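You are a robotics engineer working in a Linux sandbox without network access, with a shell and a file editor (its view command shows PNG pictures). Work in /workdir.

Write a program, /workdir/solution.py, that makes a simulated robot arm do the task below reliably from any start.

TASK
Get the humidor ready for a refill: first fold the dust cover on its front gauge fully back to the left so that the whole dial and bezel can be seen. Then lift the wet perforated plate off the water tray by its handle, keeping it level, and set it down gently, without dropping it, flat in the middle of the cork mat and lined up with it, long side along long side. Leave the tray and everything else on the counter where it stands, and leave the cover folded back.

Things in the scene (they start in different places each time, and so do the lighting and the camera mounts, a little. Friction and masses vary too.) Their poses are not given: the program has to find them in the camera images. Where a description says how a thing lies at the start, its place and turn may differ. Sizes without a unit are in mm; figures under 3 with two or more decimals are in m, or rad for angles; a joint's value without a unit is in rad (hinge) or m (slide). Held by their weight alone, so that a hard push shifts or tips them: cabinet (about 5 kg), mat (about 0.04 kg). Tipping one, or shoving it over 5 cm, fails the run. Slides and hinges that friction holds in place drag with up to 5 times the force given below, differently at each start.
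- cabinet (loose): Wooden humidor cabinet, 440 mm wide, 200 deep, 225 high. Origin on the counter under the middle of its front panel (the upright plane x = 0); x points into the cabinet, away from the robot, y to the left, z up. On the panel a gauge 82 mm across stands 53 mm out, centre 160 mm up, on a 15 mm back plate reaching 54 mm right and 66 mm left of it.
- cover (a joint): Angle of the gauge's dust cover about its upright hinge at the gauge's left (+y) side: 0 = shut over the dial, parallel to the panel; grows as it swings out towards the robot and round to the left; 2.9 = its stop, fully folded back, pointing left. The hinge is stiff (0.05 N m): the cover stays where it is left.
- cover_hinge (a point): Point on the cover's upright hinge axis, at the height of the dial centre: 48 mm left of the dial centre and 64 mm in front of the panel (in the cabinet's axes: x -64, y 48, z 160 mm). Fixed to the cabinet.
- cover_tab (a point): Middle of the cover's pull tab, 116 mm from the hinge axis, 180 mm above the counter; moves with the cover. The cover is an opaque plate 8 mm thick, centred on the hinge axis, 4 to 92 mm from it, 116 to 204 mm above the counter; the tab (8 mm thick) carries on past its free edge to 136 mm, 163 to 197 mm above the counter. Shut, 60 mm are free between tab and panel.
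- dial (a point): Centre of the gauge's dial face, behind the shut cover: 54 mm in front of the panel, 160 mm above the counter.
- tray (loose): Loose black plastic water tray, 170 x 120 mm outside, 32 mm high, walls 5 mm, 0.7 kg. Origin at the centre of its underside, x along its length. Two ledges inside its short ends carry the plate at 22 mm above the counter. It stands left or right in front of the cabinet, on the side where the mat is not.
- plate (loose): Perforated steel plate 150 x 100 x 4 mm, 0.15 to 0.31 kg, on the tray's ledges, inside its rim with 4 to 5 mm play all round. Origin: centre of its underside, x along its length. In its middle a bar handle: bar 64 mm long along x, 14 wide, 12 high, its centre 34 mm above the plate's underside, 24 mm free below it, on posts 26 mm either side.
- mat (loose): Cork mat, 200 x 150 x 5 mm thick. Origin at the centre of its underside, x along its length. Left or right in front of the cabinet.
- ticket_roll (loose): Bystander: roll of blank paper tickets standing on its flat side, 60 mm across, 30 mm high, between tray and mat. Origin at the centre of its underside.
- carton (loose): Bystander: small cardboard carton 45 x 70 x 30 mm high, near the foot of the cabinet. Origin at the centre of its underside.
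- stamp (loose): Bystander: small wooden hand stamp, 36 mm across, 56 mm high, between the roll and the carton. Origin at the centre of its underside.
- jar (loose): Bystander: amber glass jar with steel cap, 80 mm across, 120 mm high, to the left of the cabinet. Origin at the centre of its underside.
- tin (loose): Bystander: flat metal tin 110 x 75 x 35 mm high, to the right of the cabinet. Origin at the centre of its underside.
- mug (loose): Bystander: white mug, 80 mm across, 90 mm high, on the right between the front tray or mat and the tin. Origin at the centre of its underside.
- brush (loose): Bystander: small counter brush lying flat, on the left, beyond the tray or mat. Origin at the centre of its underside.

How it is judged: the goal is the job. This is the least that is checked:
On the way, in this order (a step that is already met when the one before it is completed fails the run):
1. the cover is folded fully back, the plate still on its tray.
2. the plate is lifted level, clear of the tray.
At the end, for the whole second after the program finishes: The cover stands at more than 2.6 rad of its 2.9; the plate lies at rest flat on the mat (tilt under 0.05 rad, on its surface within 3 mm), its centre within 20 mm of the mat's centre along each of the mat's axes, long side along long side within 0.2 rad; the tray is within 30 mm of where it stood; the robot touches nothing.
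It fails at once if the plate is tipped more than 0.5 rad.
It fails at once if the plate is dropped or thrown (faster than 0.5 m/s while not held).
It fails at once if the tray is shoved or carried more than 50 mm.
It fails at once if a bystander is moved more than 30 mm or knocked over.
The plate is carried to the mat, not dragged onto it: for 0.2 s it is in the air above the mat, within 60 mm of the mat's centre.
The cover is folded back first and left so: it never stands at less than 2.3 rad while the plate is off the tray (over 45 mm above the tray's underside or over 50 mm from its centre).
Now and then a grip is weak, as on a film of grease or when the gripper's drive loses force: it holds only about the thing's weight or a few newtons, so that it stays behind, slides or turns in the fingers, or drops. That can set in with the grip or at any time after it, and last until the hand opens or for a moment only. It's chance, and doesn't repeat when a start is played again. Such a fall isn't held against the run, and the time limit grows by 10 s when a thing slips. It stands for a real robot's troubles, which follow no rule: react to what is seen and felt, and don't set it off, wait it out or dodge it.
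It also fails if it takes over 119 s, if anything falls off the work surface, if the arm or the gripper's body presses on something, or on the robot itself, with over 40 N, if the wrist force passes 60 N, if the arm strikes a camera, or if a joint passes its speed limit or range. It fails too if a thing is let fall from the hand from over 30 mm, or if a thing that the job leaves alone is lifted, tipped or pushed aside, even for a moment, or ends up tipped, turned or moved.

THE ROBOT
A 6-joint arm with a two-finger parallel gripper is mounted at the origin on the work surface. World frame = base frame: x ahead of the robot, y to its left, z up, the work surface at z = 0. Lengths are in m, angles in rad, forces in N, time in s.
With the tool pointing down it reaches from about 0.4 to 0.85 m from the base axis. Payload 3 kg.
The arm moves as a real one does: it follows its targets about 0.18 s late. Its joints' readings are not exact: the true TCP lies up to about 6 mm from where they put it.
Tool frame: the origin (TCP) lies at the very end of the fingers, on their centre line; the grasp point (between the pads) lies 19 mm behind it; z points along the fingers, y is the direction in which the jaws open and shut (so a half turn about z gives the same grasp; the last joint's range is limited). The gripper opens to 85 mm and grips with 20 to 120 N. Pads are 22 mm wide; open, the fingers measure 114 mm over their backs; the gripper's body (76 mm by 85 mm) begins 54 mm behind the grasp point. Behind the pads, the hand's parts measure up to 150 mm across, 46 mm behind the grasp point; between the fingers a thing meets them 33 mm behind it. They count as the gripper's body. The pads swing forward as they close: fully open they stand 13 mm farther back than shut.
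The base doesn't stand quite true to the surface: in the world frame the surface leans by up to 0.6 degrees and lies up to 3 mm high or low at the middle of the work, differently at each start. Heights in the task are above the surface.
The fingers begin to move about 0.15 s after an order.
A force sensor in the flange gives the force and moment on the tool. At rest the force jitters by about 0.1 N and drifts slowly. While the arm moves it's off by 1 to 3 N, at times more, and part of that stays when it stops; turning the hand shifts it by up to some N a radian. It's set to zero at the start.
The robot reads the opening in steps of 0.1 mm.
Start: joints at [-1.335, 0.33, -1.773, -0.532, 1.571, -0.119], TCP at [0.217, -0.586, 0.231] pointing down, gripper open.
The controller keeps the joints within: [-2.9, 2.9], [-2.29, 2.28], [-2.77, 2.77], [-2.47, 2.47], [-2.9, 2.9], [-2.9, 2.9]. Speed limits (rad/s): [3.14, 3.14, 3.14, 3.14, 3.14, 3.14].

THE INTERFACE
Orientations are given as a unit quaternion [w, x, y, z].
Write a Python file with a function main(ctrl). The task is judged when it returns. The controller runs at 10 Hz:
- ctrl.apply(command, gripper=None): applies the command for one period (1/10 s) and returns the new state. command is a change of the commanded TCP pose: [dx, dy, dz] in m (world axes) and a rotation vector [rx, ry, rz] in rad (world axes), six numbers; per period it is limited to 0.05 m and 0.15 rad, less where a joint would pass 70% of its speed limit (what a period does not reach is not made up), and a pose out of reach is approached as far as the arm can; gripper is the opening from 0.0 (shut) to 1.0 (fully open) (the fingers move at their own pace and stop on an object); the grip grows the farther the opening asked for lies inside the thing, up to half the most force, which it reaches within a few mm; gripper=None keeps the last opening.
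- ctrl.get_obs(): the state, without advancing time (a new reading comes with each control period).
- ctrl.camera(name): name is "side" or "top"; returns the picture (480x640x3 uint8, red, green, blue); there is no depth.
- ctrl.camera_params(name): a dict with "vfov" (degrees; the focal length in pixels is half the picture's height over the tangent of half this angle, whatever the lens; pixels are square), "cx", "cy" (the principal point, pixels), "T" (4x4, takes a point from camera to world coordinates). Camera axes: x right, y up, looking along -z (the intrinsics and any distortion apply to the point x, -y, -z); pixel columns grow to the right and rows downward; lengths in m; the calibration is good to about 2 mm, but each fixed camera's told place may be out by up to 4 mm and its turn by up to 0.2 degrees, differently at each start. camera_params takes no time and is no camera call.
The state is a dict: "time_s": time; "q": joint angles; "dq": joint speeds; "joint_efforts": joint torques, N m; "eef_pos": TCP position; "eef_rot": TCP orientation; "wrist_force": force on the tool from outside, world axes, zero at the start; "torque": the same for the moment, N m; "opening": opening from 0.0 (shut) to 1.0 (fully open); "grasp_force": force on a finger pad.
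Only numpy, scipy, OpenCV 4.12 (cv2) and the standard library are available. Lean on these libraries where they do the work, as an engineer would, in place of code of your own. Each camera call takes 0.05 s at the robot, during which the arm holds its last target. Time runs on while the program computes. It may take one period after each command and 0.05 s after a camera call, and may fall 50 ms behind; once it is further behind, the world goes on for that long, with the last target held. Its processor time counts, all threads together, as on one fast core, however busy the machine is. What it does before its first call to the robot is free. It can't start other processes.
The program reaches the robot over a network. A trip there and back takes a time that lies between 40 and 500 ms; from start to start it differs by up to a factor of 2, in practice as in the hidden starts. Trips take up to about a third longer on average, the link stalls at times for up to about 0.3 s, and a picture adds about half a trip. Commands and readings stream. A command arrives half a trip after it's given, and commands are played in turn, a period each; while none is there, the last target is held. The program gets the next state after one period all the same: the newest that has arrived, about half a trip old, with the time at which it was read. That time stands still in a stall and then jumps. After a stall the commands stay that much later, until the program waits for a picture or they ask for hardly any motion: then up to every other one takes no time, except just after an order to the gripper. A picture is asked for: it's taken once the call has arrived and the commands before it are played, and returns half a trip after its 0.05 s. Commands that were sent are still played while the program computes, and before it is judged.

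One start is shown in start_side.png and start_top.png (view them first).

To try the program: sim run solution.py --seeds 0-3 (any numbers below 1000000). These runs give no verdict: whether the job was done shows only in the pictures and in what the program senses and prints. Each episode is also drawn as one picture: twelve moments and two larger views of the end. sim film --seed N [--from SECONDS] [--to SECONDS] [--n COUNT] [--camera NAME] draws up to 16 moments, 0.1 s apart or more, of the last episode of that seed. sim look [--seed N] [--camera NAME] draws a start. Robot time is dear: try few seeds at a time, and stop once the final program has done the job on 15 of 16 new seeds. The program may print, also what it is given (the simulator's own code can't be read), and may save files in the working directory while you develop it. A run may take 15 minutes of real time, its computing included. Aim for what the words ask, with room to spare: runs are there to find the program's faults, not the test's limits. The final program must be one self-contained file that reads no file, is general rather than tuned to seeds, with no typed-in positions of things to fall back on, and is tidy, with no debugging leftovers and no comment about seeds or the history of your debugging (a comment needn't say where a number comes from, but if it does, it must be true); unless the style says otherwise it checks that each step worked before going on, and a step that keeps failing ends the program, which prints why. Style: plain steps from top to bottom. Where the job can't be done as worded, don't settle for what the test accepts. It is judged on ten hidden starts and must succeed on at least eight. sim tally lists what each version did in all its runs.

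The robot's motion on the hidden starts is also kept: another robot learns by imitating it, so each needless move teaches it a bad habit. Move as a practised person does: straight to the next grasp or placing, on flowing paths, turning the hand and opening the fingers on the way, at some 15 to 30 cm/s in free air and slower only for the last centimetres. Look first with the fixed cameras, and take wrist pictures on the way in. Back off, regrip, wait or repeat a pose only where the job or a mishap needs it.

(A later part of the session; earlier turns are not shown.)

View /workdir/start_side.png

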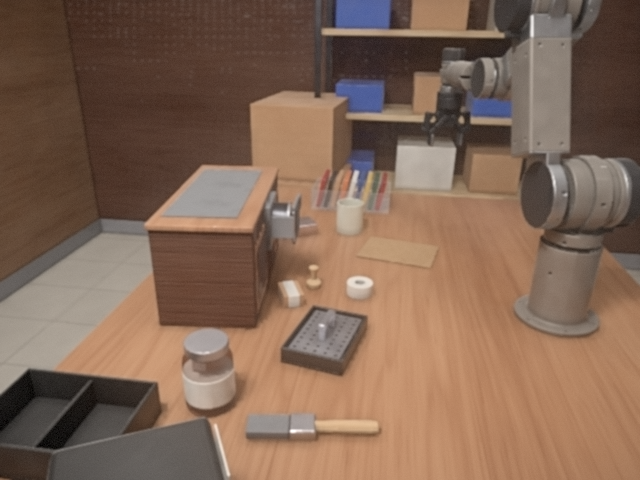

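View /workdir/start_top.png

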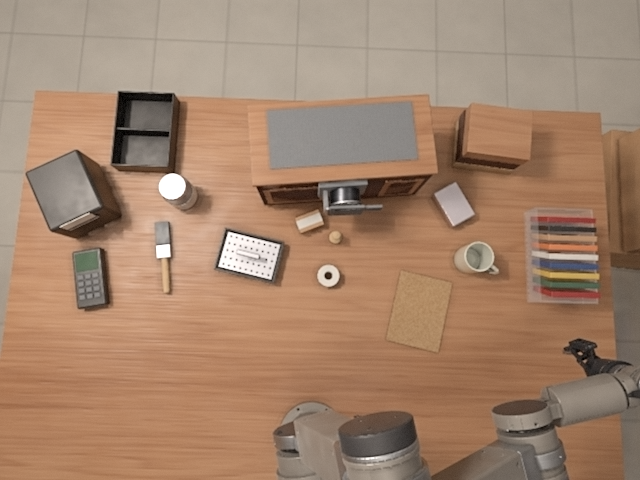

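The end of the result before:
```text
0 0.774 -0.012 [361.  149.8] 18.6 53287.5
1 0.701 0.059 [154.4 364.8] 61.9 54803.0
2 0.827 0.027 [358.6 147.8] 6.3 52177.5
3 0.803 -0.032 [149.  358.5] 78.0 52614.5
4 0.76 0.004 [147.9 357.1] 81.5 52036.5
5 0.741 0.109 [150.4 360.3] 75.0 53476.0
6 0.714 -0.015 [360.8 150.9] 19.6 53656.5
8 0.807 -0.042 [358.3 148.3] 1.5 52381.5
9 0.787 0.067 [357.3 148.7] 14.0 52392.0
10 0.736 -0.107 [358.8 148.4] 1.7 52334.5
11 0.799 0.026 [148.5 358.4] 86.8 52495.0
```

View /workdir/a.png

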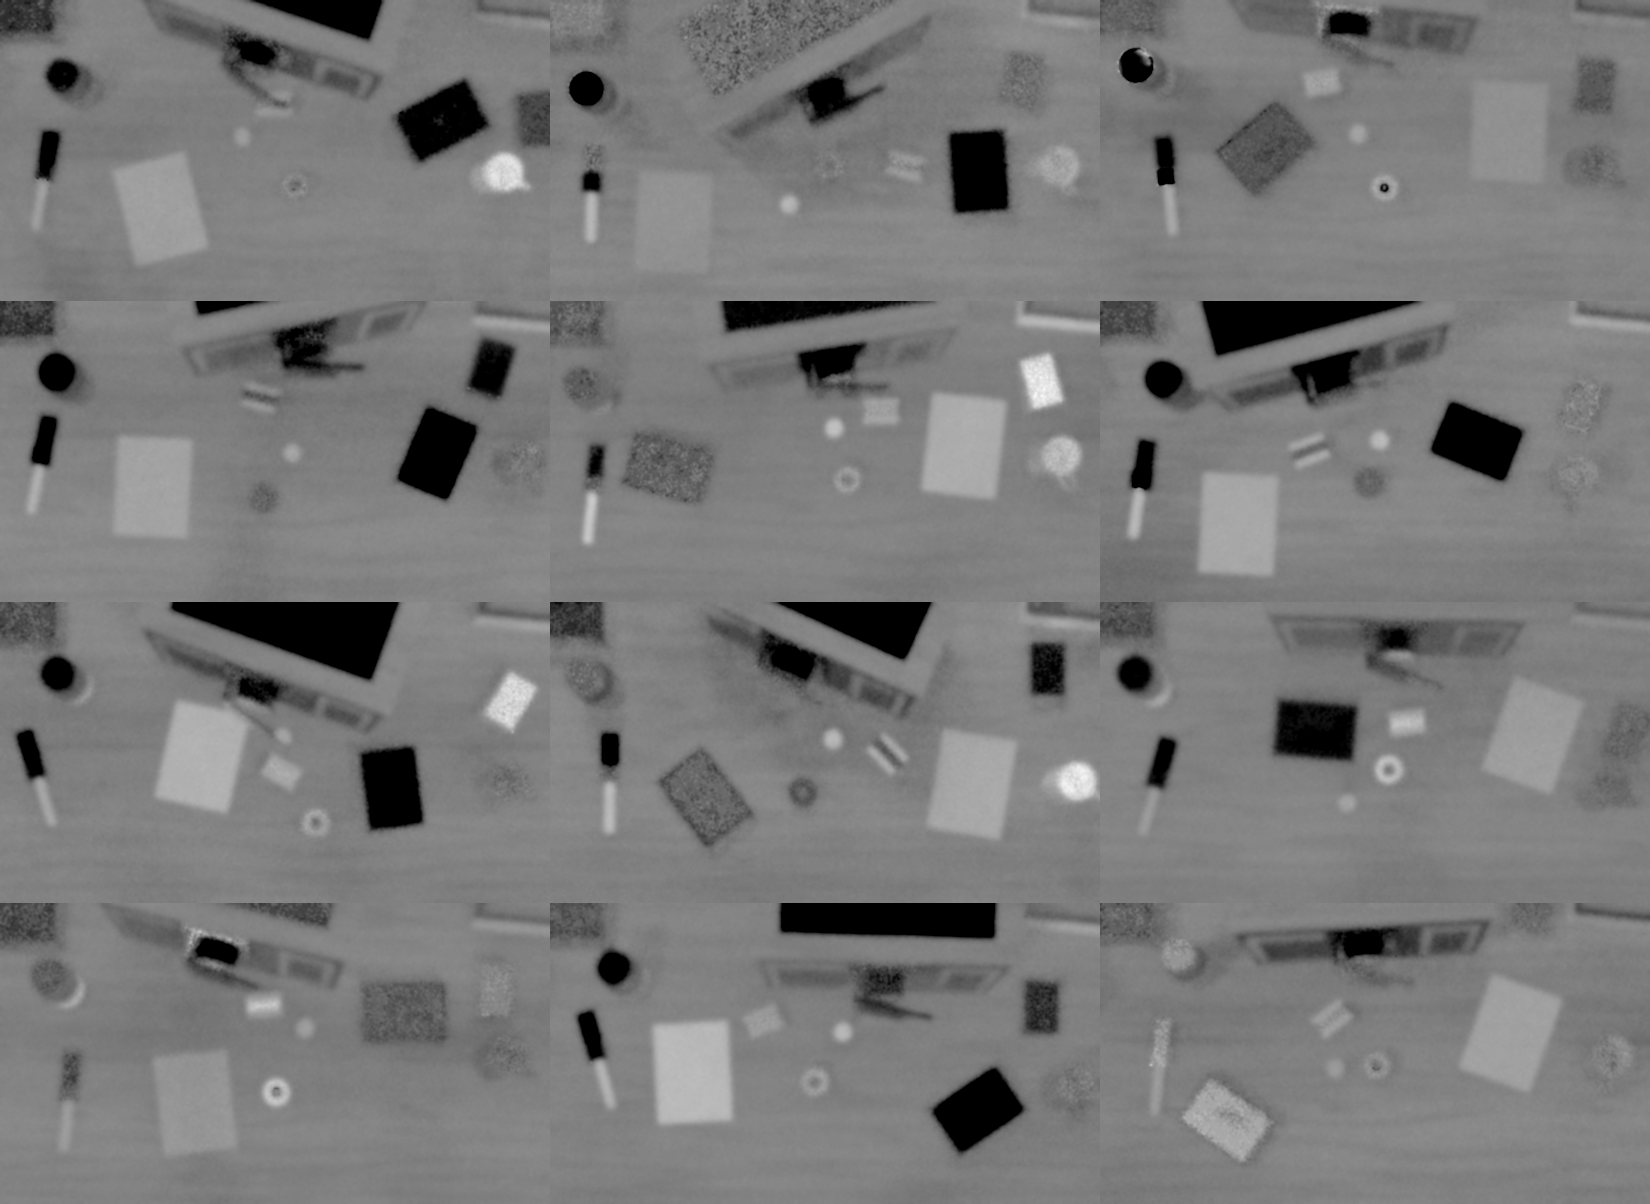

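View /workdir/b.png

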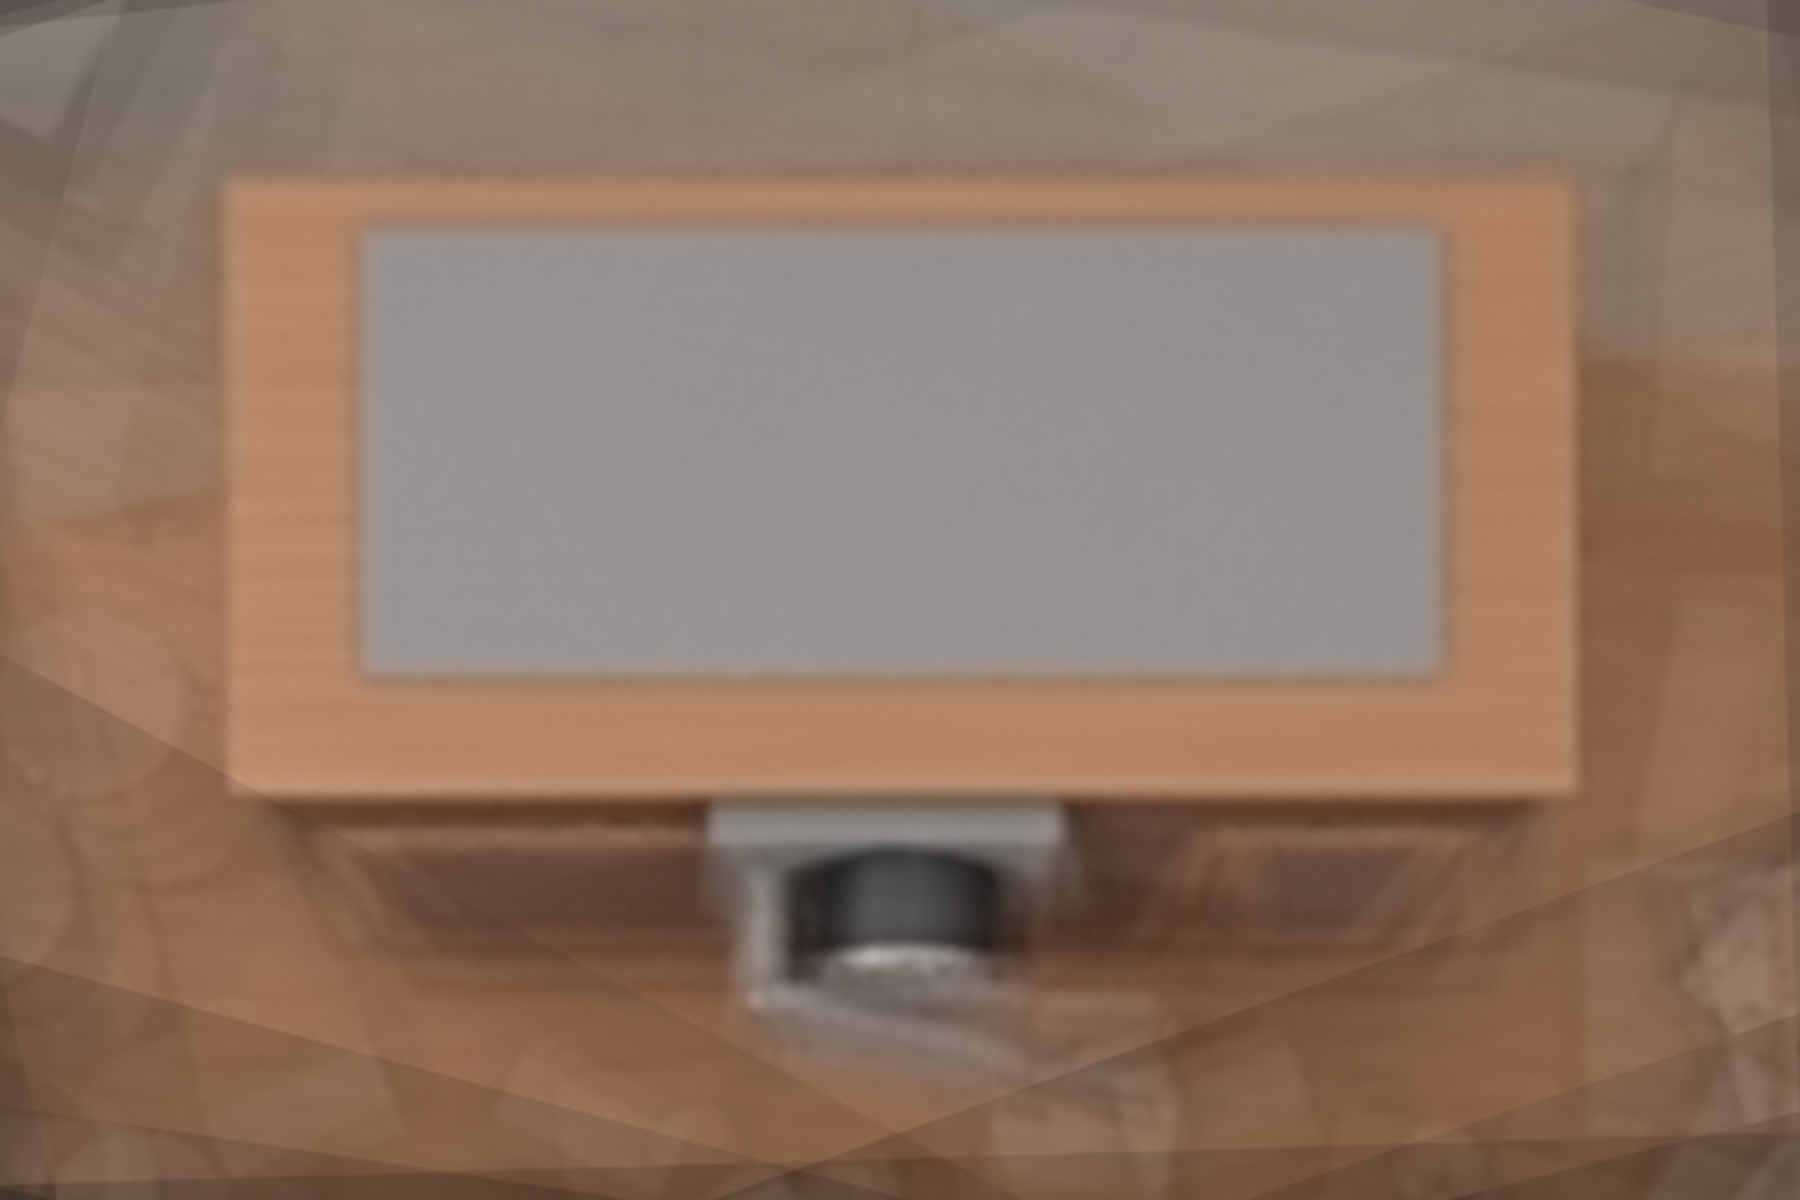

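```bash
cd /workdir; python3 -c "
from util import *
o=[]
for i in range(12):
    p,im=load(i)['top']
    r=rect(p,im,.026,(.3,.8),(-.5,.5),.0005)
    hs=cv2.cvtColor(cv2.GaussianBlur(r,(0,0),3),cv2.COLOR_RGB2HSV)
    m=cv2.morphologyEx(((hs[...,1]<70)|(hs[...,2]<60)).astype('u1'),cv2.MORPH_OPEN,np.ones((9,9)))
    for c in cv2.findContours(m,cv2.RETR_LIST,cv2.CHAIN_APPROX_NONE)[0]:
        a=cv2.contourArea(c);R=cv2.minAreaRect(c)
        if 70000<a<100000 and a>.85*R[1][0]*R[1][1] and max(R[1])<380:
            an=R[2] if R[1][0]>R[1][1] else R[2]-90
            M=cv2.getRotationMatrix2D(R[0],an,1);M[:,2]+=np.array([200,150])-R[0]
            o.append(cv2.warpAffine(r,M,(400,300)));print(i,R)
o+=[o[0]*0]*12
cv2.imwrite('a.png',np.vstack([np.hstack(o[r*4:r*4+4]) for r in range(3)])[...,::-1])
"
```

View /workdir/a.png

```text
0 ((1655.4183349609375, 490.3189697265625), (231.96157836914062, 345.2611083984375), 62.93889617919922)
1 ((1606.76171875, 689.065185546875), (342.9379577636719, 248.3601837158203), 86.02750396728516)
2 ((568.06396484375, 593.5311279296875), (234.11094665527344, 329.7711181640625), 49.166507720947266)
3 ((1637.7835693359375, 611.2371826171875), (237.387939453125, 342.7808837890625), 23.96249008178711)
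4 ((381.241943359375, 672.997802734375), (329.8183898925781, 242.99261474609375), 15.422160148620605)
5 ((1402.125732421875, 564.80859375), (339.69525146484375, 238.78599548339844), 22.804540634155273)
6 ((1456.9927978515625, 744.5814819335938), (333.00518798828125, 237.48052978515625), 83.86274719238281)
7 ((528.4151611328125, 785.506103515625), (334.9425964355469, 247.78465270996094), 52.184268951416016)
9 ((1509.0052490234375, 440.6134033203125), (239.3891143798828, 329.7685241699219), 88.61631774902344)
10 ((1600.372314453125, 826.9923706054688), (234.69773864746094, 340.8563537597656), 55.1322135925293)
11 ((413.0585632324219, 868.2001953125), (345.99090576171875, 249.64112854003906), 35.82191848754883)
```

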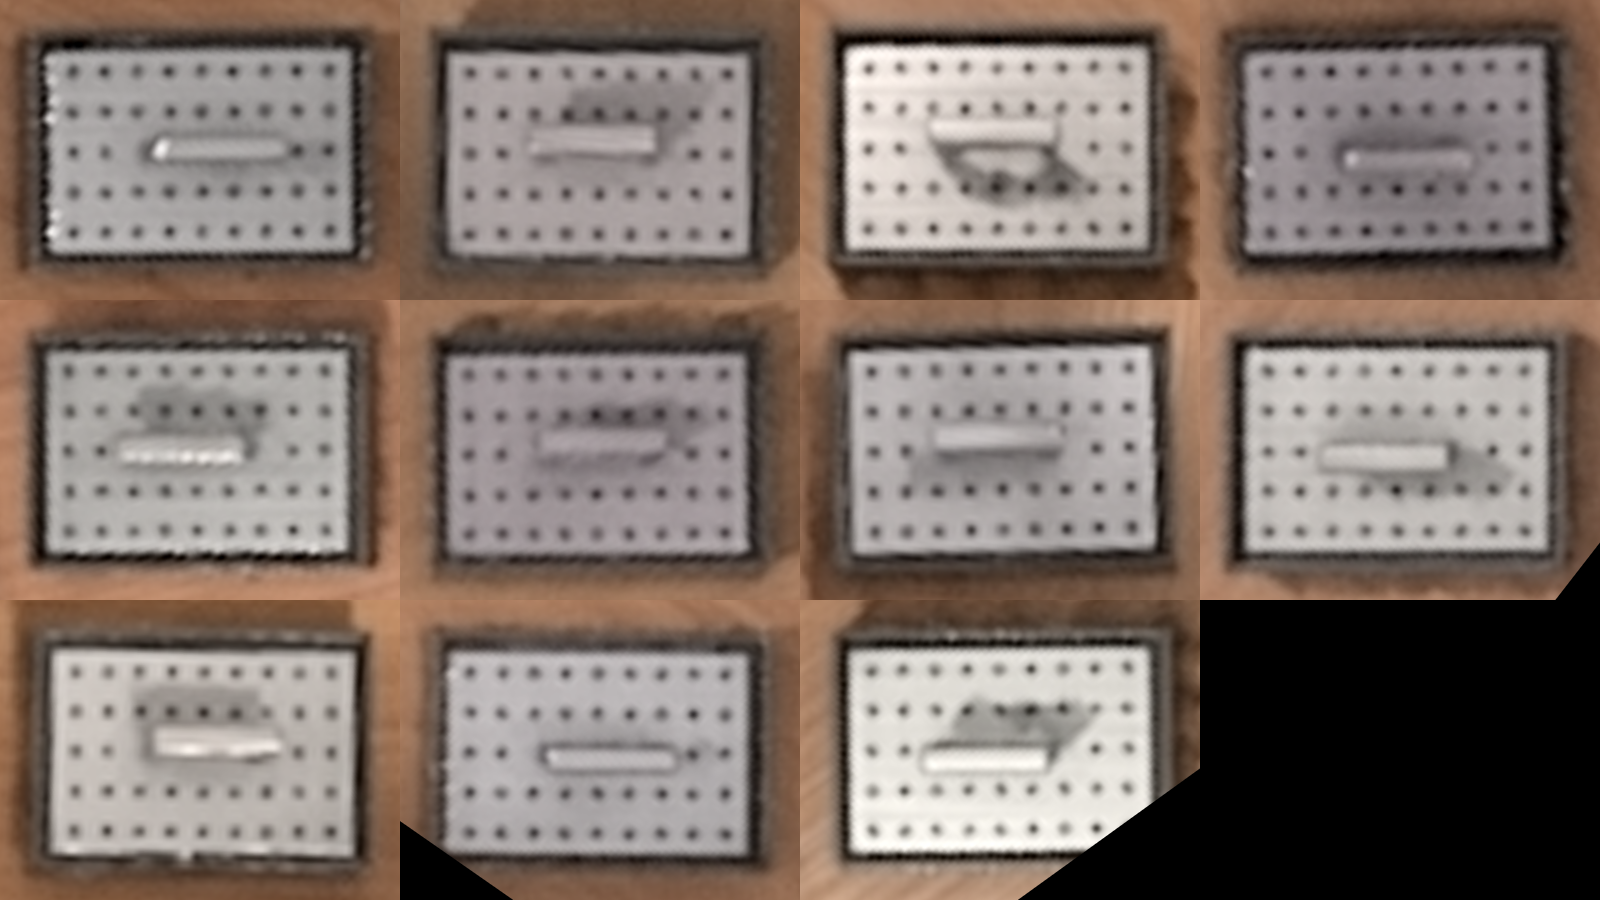

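```bash
cd /workdir; cat > vis.py <<'E'
import cv2
import numpy as np
from scipy.ndimage import map_coordinates
from scipy.optimize import minimize
from scipy.spatial.transform import Rotation

CABINET_TOP = 0.225
INLAY_SIZE = (0.150, 0.360)
INLAY_BEHIND_PANEL = 0.115
HINGE = np.array([-0.064, 0.048])
MAT_SIZE = (0.200, 0.150)
MAT_TOP = 0.005
LEDGE = 0.022
PLATE_THICK = 0.004
HOLES = np.array([(0.016 * i, 0.020 * j) for i in range(-4, 5) for j in range(-2, 3) if j or abs(i) > 2])
FRONT_AREA = ((0.22, 0.85), (-0.58, 0.58))
BACK_AREA = ((0.50, 1.05), (-0.45, 0.45))

def turn(yaw):
    c, s = np.cos(yaw), np.sin(yaw)
    return np.array([[c, -s], [s, c]])

def to_world(pose, points):
    return np.asarray(points) @ turn(pose[2]).T + pose[:2]

def to_local(pose, points):
    return (np.asarray(points) - pose[:2]) @ turn(pose[2])

def wrap_half(angle):
    return (angle + np.pi / 2) % np.pi - np.pi / 2

class View:
    def __init__(self, ctrl, name):
        self.params = ctrl.camera_params(name)
        rgb = ctrl.camera(name).astype(np.float32)
        r, g, b = cv2.split(cv2.GaussianBlur(rgb, (0, 0), 0.8))
        saturation = (r - b) / (r + 10)
        self.grey = np.clip((0.36 - saturation) / 0.24, 0, 1)
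        hue = (g - b) / (np.abs(r - b) + 5)
        wood = np.median(hue[saturation > 0.3])
        self.cork = np.clip((hue - wood) / 0.08, 0, 1) * np.clip((saturation - 0.15) / 0.1, 0, 1)
        light = cv2.GaussianBlur(np.log(rgb.mean(2) + 10), (0, 0), 0.8)
        xx, yy, xy = (cv2.Sobel(light, -1, *order, scale=0.25) for order in ((2, 0), (0, 2), (1, 1)))
        pit = (xx + yy) / 2 - np.hypot((xx - yy) / 2, xy)
        self.holes = np.tanh(np.maximum(pit, 0) / 0.05) * cv2.GaussianBlur(self.grey, (0, 0), 2)

    def pixels(self, xy, z):
        p = self.params
        world = np.concatenate([xy, np.broadcast_to(z, xy.shape[:-1])[..., None]], axis=-1)
        x, y, depth = np.moveaxis((world - p["T"][:3, 3]) @ p["T"][:3, :3], -1, 0)
        focal = 240 / np.tan(np.radians(p["vfov"]) / 2)
        return p["cy"] + focal * y / depth, p["cx"] - focal * x / depth

    def sample(self, feature, xy, z):
        return map_coordinates(feature, self.pixels(xy, z), order=1)

def outline(size, grow):
    a, b = np.array(size) / 2 + grow
    u, v = (np.linspace(-s / 2 + 0.008, s / 2 - 0.008, int(s / 0.005)) for s in size)
    return np.array([(x, y) for x in u for y in (-b, b)] + [(x, y) for x in (-a, a) for y in v])

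def search(view, feature, z, on, off, area, cell, yaws):
    xs, ys = (np.arange(*span, cell) for span in area)
    flat = view.sample(feature, np.stack(np.meshgrid(xs, ys, indexing="ij"), -1), z)
    half = int(np.linalg.norm(np.vstack([on, off]), axis=1).max() / cell) + 1
    best = (-np.inf, None)
    for yaw in yaws:
        kernel = np.zeros((2 * half + 1,) * 2, np.float32)
        for points, sign in ((on, 1), (off, -1)):
            cells = np.rint(points @ turn(yaw).T / cell).astype(int) + half
            np.add.at(kernel, tuple(cells.T), sign / len(points))
        _, score, _, (j, i) = cv2.minMaxLoc(cv2.filter2D(flat, -1, kernel, borderType=cv2.BORDER_CONSTANT))
        if score > best[0]:
            best = (score, np.array([xs[i], ys[j], yaw]))
    return best[1]

def refine(view, feature, z, on, off, pose):
    def cost(p):
        return view.sample(feature, to_world(p, off), z).mean() - view.sample(feature, to_world(p, on), z).mean()
    simplex = pose + np.vstack([np.zeros(3), np.diag([0.003, 0.003, 0.03])])
    fit = minimize(cost, pose, method="Nelder-Mead", options=dict(initial_simplex=simplex, xatol=3e-4, fatol=1e-3))
    return fit.x, -fit.fun

def find_rectangle(view, feature, z, size, area, yaws):
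    inside = np.vstack([outline(size, -d) for d in (0.004, 0.010, 0.016)])
    outside = np.vstack([outline(size, d) for d in (0.004, 0.010)])
    pose = search(view, feature, z, inside, outside, area, 0.005, yaws)
    for band in (0.006, 0.002):
        pose, score = refine(view, feature, z, outline(size, -band), outline(size, band), pose)
    return pose, score

def find_cabinet(view):
    inlay, score = find_rectangle(view, view.grey, CABINET_TOP, INLAY_SIZE, BACK_AREA, np.arange(-0.9, 0.9, 0.06))
    return np.append(to_world(inlay, (-INLAY_BEHIND_PANEL, 0)), inlay[2]), score

def find_mat(view):
    return find_rectangle(view, view.cork, MAT_TOP, MAT_SIZE, FRONT_AREA, np.arange(-np.pi / 2, np.pi / 2, 0.1))

def find_plate(view, z):
    between = HOLES + (0.008, 0.010)
    density = cv2.blur(view.holes, (35, 35))
    spot = search(view, density, z, np.zeros((1, 2)), np.vstack([outline((0.2, 0.2), 0)]), FRONT_AREA, 0.01, [0])
    area = [(c - 0.12, c + 0.12) for c in spot[:2]]
    pose = search(view, view.holes, z, HOLES, between, area, 0.002, np.arange(-np.pi / 2, np.pi / 2, 0.035))
    return refine(view, view.holes, z, HOLES, between, pose)

def cover_points(cabinet, angle, along, across):
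    c, s = np.cos(angle), np.sin(angle)
    return to_world(cabinet, HINGE + np.multiply.outer(along, (-s, -c)) + np.multiply.outer(across, (-c, s)))

def find_cover(view, cabinet, angles):
    along = np.linspace(0.03, 0.132, 30)
    top = np.where(along < 0.092, 0.204, 0.197)
    sc=[]
    for a in angles:
        on, l, r = (view.sample(view.grey, cover_points(cabinet, a, along, d), top-0.01).mean() for d in (0, -0.014, 0.014))
        sc.append(on-(l+r)/2)
    return angles[np.argmax(sc)], max(sc)
E
cat > tv.py <<'E'
from util import *
from vis import *
import time,sys
cv2.setNumThreads(1)
class C:
    def __init__(s,i): s.d=load(i)
    def camera_params(s,n): return s.d[n][0]
    def camera(s,n): return s.d[n][1]
o=[]
for i in range(int(sys.argv[1]),int(sys.argv[2])):
    c=C(i);t=time.process_time();v=View(c,'top')
    cab,s1=find_cabinet(v);mat,s2=find_mat(v);pl,s3=find_plate(v,.026);a,s4=find_cover(v,cab,np.arange(-.1,3,.02))
    print(i,cab.round(3),mat.round(3),pl.round(3),round(a,2),np.round([s1,s2,s3,s4],2),round(time.process_time()-t,2),to_local(cab,mat[:2]).round(3),to_local(cab,pl[:2]).round(3))
    im=cv2.resize(c.camera('top'),None,fx=2,fy=2,interpolation=cv2.INTER_CUBIC)
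    def dr(P,z):
        for r,cc in zip(*v.pixels(P,z)): cv2.circle(im,(int(cc*2+1),int(r*2+1)),1,(0,255,0),-1)
    dr(to_world(mat,outline(MAT_SIZE,0))[::3],.005);dr(to_world(pl,HOLES),.026);dr(cover_points(cab,a,np.array([0,.05,.092,.136]),0),np.array([.204,.204,.204,.197]))
    dr(to_world(cab,[(0,.22),(0,-.22),(-.015,.066),(-.015,-.054)]),np.array([.225,.225,.214,.214]));dr(to_world(cab,[(0,.22),(0,-.22)]),0)
    o.append(im[260:700,320:1000])
o+=[o[0]*0]*12
cv2.imwrite('a.png',np.vstack([np.hstack(o[r*3:r*3+3]) for r in range(4)])[...,::-1])
E
python3 tv.py 0 12
```

View /workdir/a.png

```text
0 [ 0.664  0.024 -0.326] [0.383 0.23  0.245] [0.779 0.547 0.006] 0.26 [0.53 0.2  0.17 0.58] 0.29 [-0.332  0.105] [-0.059  0.532]
1 [0.601 0.003 0.494] [ 0.356  0.304 -0.063] [ 0.456 -0.302  0.062] 0.0 [0.43 0.1  0.89 0.68] 0.28 [-0.072  0.381] [-0.272 -0.2  ]
2 [ 0.713  0.039 -0.109] [ 0.538 -0.267 -0.039] [ 0.882  0.562 -0.69 ] 0.16 [0.5  0.11 0.13 0.47] 0.27 [-0.141 -0.323] [0.111 0.538]
3 [ 0.691 -0.056  0.21 ] [ 0.428  0.246 -0.052] [ 0.493 -0.318 -0.391] 0.16 [0.48 0.2  0.91 0.63] 0.27 [-0.194  0.35 ] [-0.248 -0.214]
4 [ 0.647 -0.013  0.149] [ 0.511 -0.277 -0.116] [0.464 0.311 1.302] 0.08 [0.5  0.29 0.87 0.58] 0.27 [-0.173 -0.241] [-0.133  0.347]
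5 [0.629 0.079 0.263] [ 0.354  0.275 -0.048] [ 0.517 -0.199  1.178] -0.04 [0.52 0.26 0.86 0.63] 0.27 [-0.215  0.26 ] [-0.181 -0.239]
6 [ 0.606  0.024 -0.343] [ 0.491  0.147 -0.221] [ 0.427 -0.229  0.124] 0.26 [0.5  0.3  0.91 0.71] 0.27 [-0.149  0.077] [-0.083 -0.299]
7 [ 0.65   0.045 -0.427] [ 0.437 -0.293 -0.178] [0.901 0.509 1.581] 0.06 [0.32 0.24 0.19 0.63] 0.27 [-0.054 -0.396] [0.036 0.527]
8 [ 0.692 -0.039 -0.026] [ 0.534 -0.315 -0.348] [0.541 0.117 1.48 ] 0.32 [0.5  0.19 0.88 0.64] 0.27 [-0.151 -0.28 ] [-0.155  0.152]
9 [ 0.675  0.095 -0.246] [0.401 0.16  0.109] [ 0.579 -0.256 -1.562] 0.02 [0.52 0.14 0.87 0.56] 0.27 [-0.282 -0.004] [-0.008 -0.364]
10 [ 0.621 -0.104 -0.028] [0.461 0.265 0.052] [ 0.384 -0.3   -0.966] 0.14 [0.52 0.33 0.88 0.59] 0.28 [-0.17   0.364] [-0.231 -0.203]
11 [0.684 0.02  0.056] [ 0.54  -0.271 -0.341] [0.842 0.506 1.541] 0.2 [0.5  0.22 0.15 0.56] 0.27 [-0.16  -0.282] [0.185 0.477]
```

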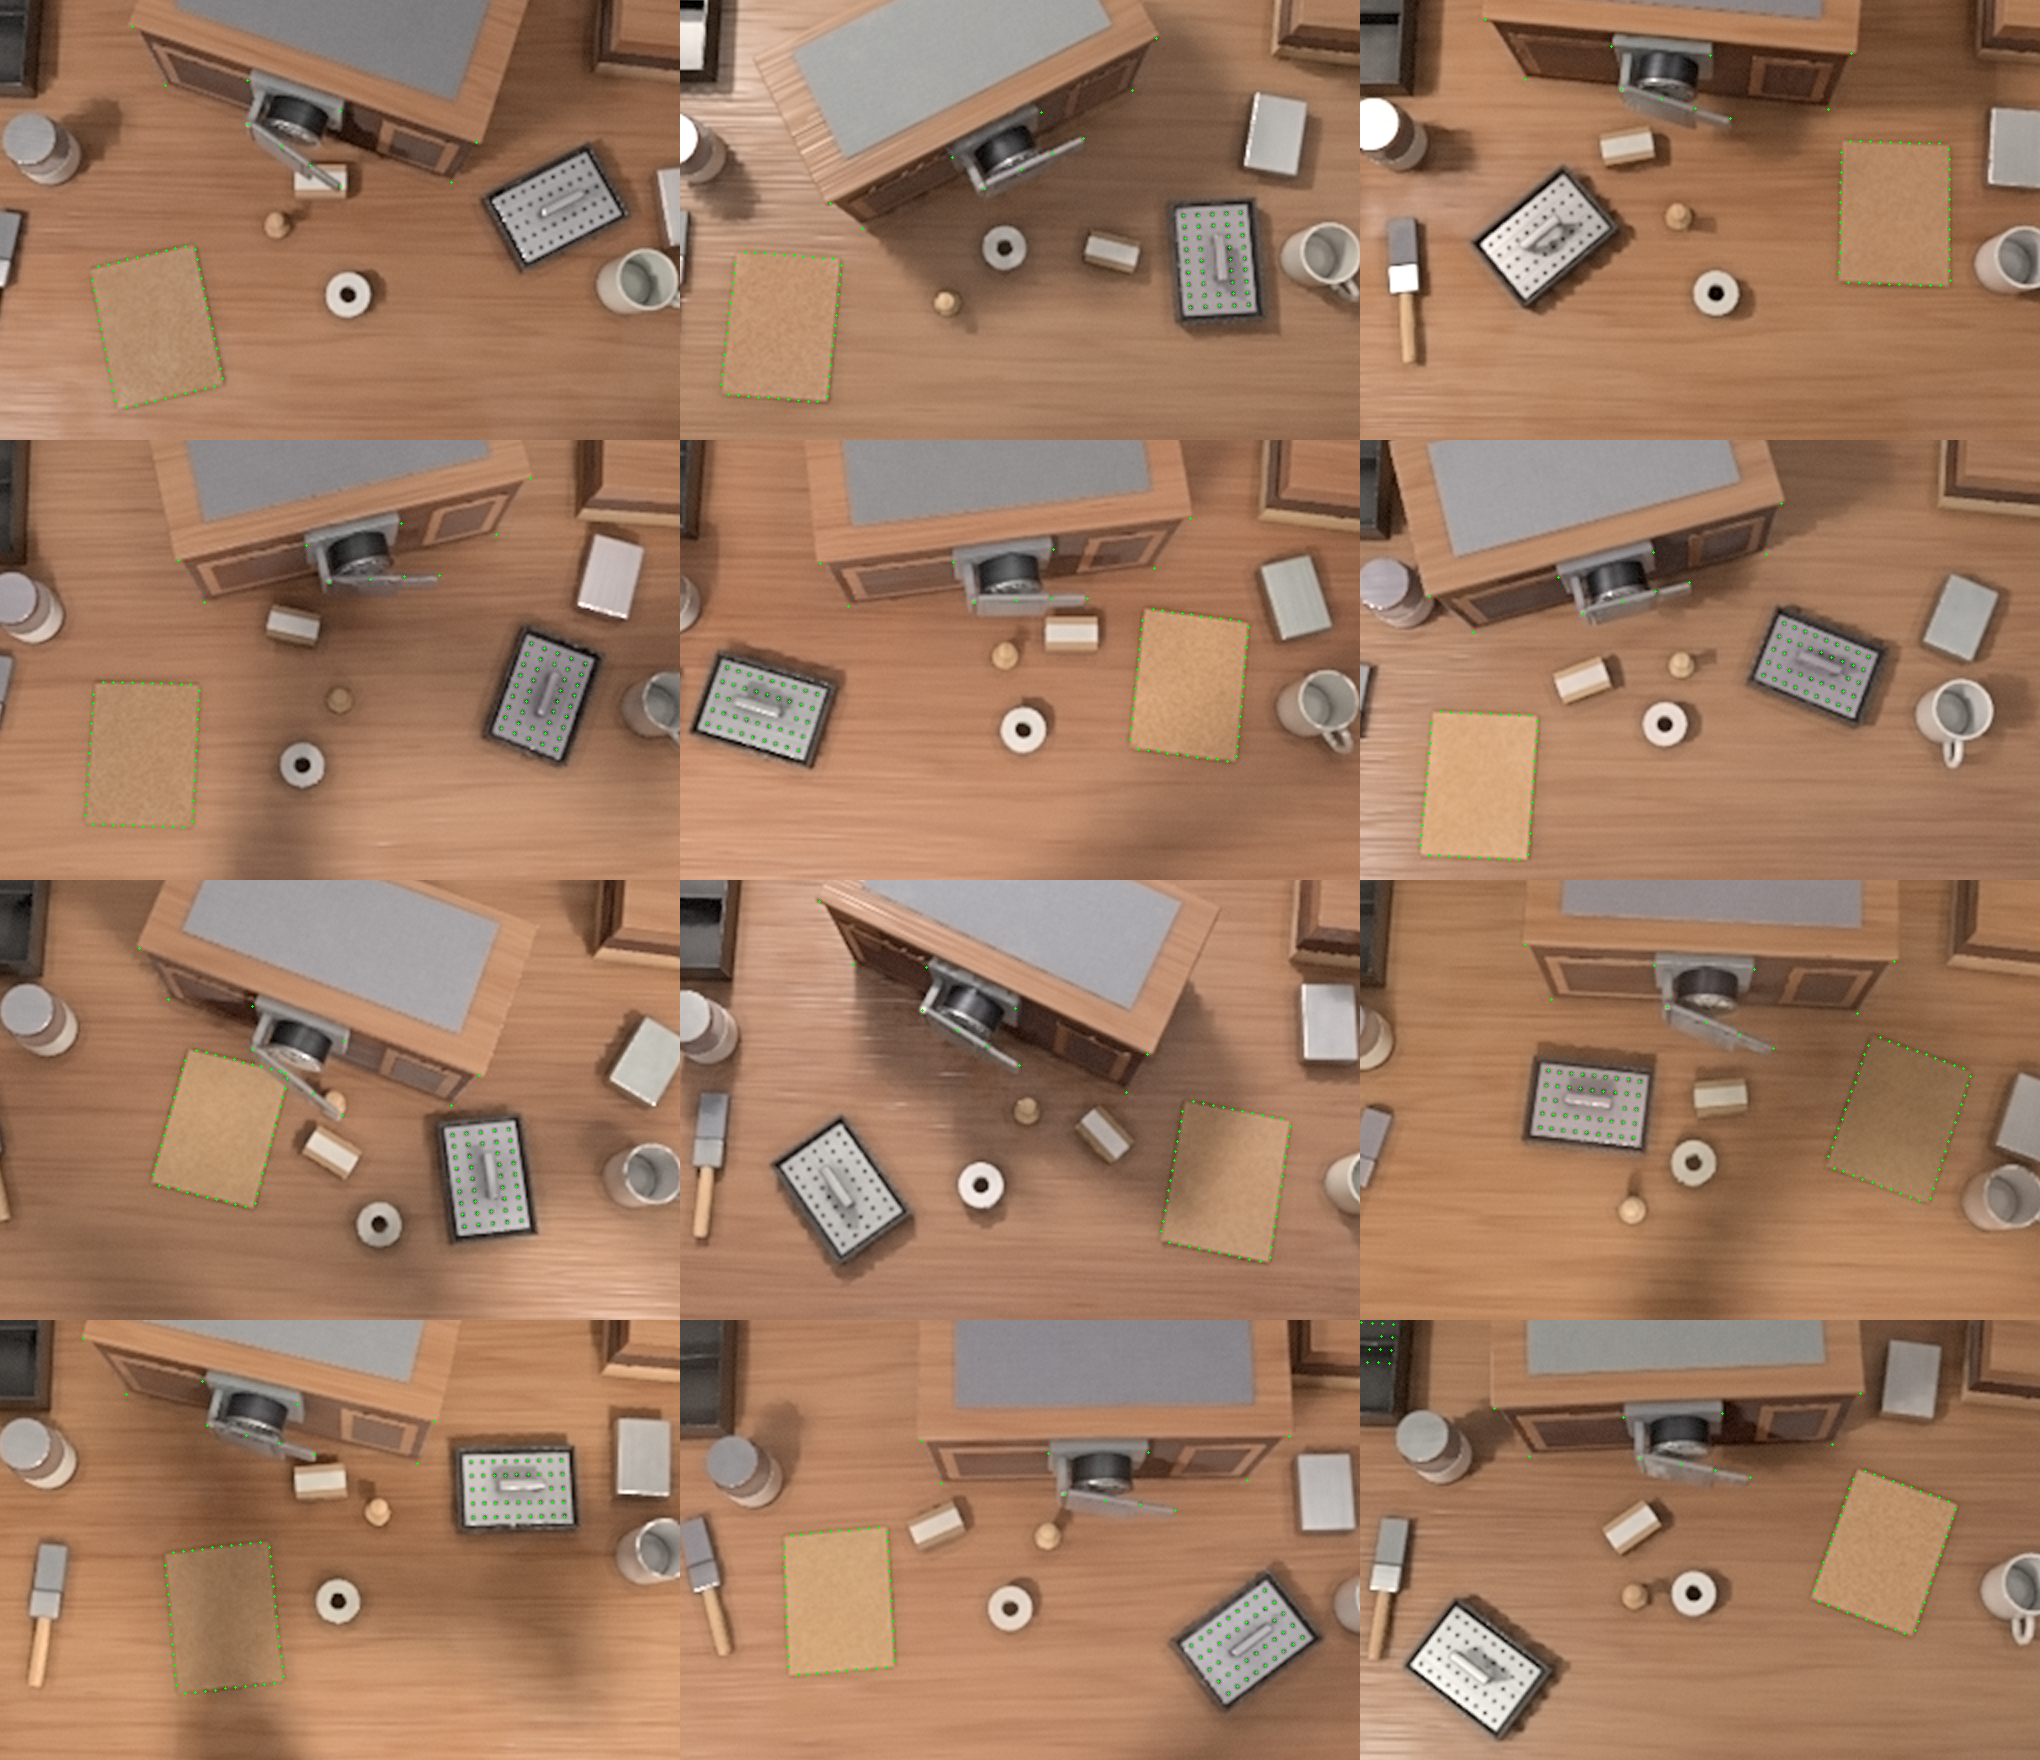

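```bash
cd /workdir; python3 - <<'E'
s=open('vis.py').read()
s=s.replace("rgb.mean(2) + 10","rgb.mean(2) + 60").replace("0) / 0.05)","0) / 0.04)")
a=s.index("    density =");b=s.index("    return refine(view, view.holes")
s=s[:a]+"    pose = search(view, view.holes, z, HOLES, between, FRONT_AREA, 0.003, np.arange(-np.pi / 2, np.pi / 2, 0.05))\n"+s[b:]
open('vis.py','w').write(s)
E
python3 tv.py 0 12; time sim look --seed 100 --camera top; ls -la pics
```

```text
0 [ 0.664  0.024 -0.326] [0.383 0.23  0.245] [ 0.562 -0.342 -1.092] 0.26 [0.53 0.2  0.79 0.58] 0.44 [-0.332  0.105] [ 0.02 -0.38]
1 [0.601 0.003 0.494] [ 0.356  0.304 -0.063] [ 0.456 -0.302  0.062] 0.0 [0.43 0.1  0.88 0.68] 0.41 [-0.072  0.381] [-0.272 -0.2  ]
2 [ 0.713  0.039 -0.109] [ 0.538 -0.267 -0.039] [ 0.503  0.218 -0.858] 0.16 [0.5  0.11 0.89 0.47] 0.4 [-0.141 -0.323] [-0.228  0.154]
3 [ 0.691 -0.056  0.21 ] [ 0.428  0.246 -0.052] [ 0.493 -0.318 -0.391] 0.16 [0.48 0.2  0.89 0.63] 0.39 [-0.194  0.35 ] [-0.248 -0.214]
4 [ 0.647 -0.013  0.149] [ 0.511 -0.277 -0.116] [0.464 0.311 1.302] 0.08 [0.5  0.29 0.86 0.58] 0.4 [-0.173 -0.241] [-0.133  0.347]
5 [0.629 0.079 0.263] [ 0.354  0.275 -0.048] [ 0.517 -0.199  1.177] -0.04 [0.52 0.26 0.85 0.63] 0.4 [-0.215  0.26 ] [-0.181 -0.239]
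6 [ 0.606  0.024 -0.343] [ 0.491  0.147 -0.221] [ 0.427 -0.229  0.124] 0.26 [0.5  0.3  0.9  0.71] 0.39 [-0.149  0.077] [-0.083 -0.299]
7 [ 0.65   0.045 -0.427] [ 0.437 -0.293 -0.178] [0.409 0.237 0.664] 0.06 [0.32 0.24 0.87 0.63] 0.39 [-0.054 -0.396] [-0.299  0.075]
8 [ 0.692 -0.039 -0.026] [ 0.534 -0.315 -0.348] [0.541 0.117 1.479] 0.32 [0.5  0.19 0.87 0.64] 0.39 [-0.151 -0.28 ] [-0.155  0.152]
9 [ 0.675  0.095 -0.246] [0.401 0.16  0.109] [ 0.579 -0.256 -1.562] 0.02 [0.52 0.14 0.87 0.56] 0.4 [-0.282 -0.004] [-0.008 -0.364]
10 [ 0.621 -0.104 -0.028] [0.461 0.265 0.052] [ 0.384 -0.3   -0.966] 0.14 [0.52 0.33 0.88 0.59] 0.4 [-0.17   0.364] [-0.231 -0.203]
11 [0.684 0.02  0.056] [ 0.54  -0.271 -0.341] [0.366 0.293 0.958] 0.2 [0.5  0.22 0.9  0.56] 0.4 [-0.16  -0.282] [-0.302  0.291]
picture: /workdir/pics/look_1.png
total 380
drwxr-xr-x 2 agent agent   4096 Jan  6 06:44 .
drwxr-xr-x 4 agent agent   4096 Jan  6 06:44 ..
-rw-r--r-- 1 agent agent 376835 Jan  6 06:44 look_1.png

real	0m1.994s
user	0m0.027s
sys	0m0.004s
```

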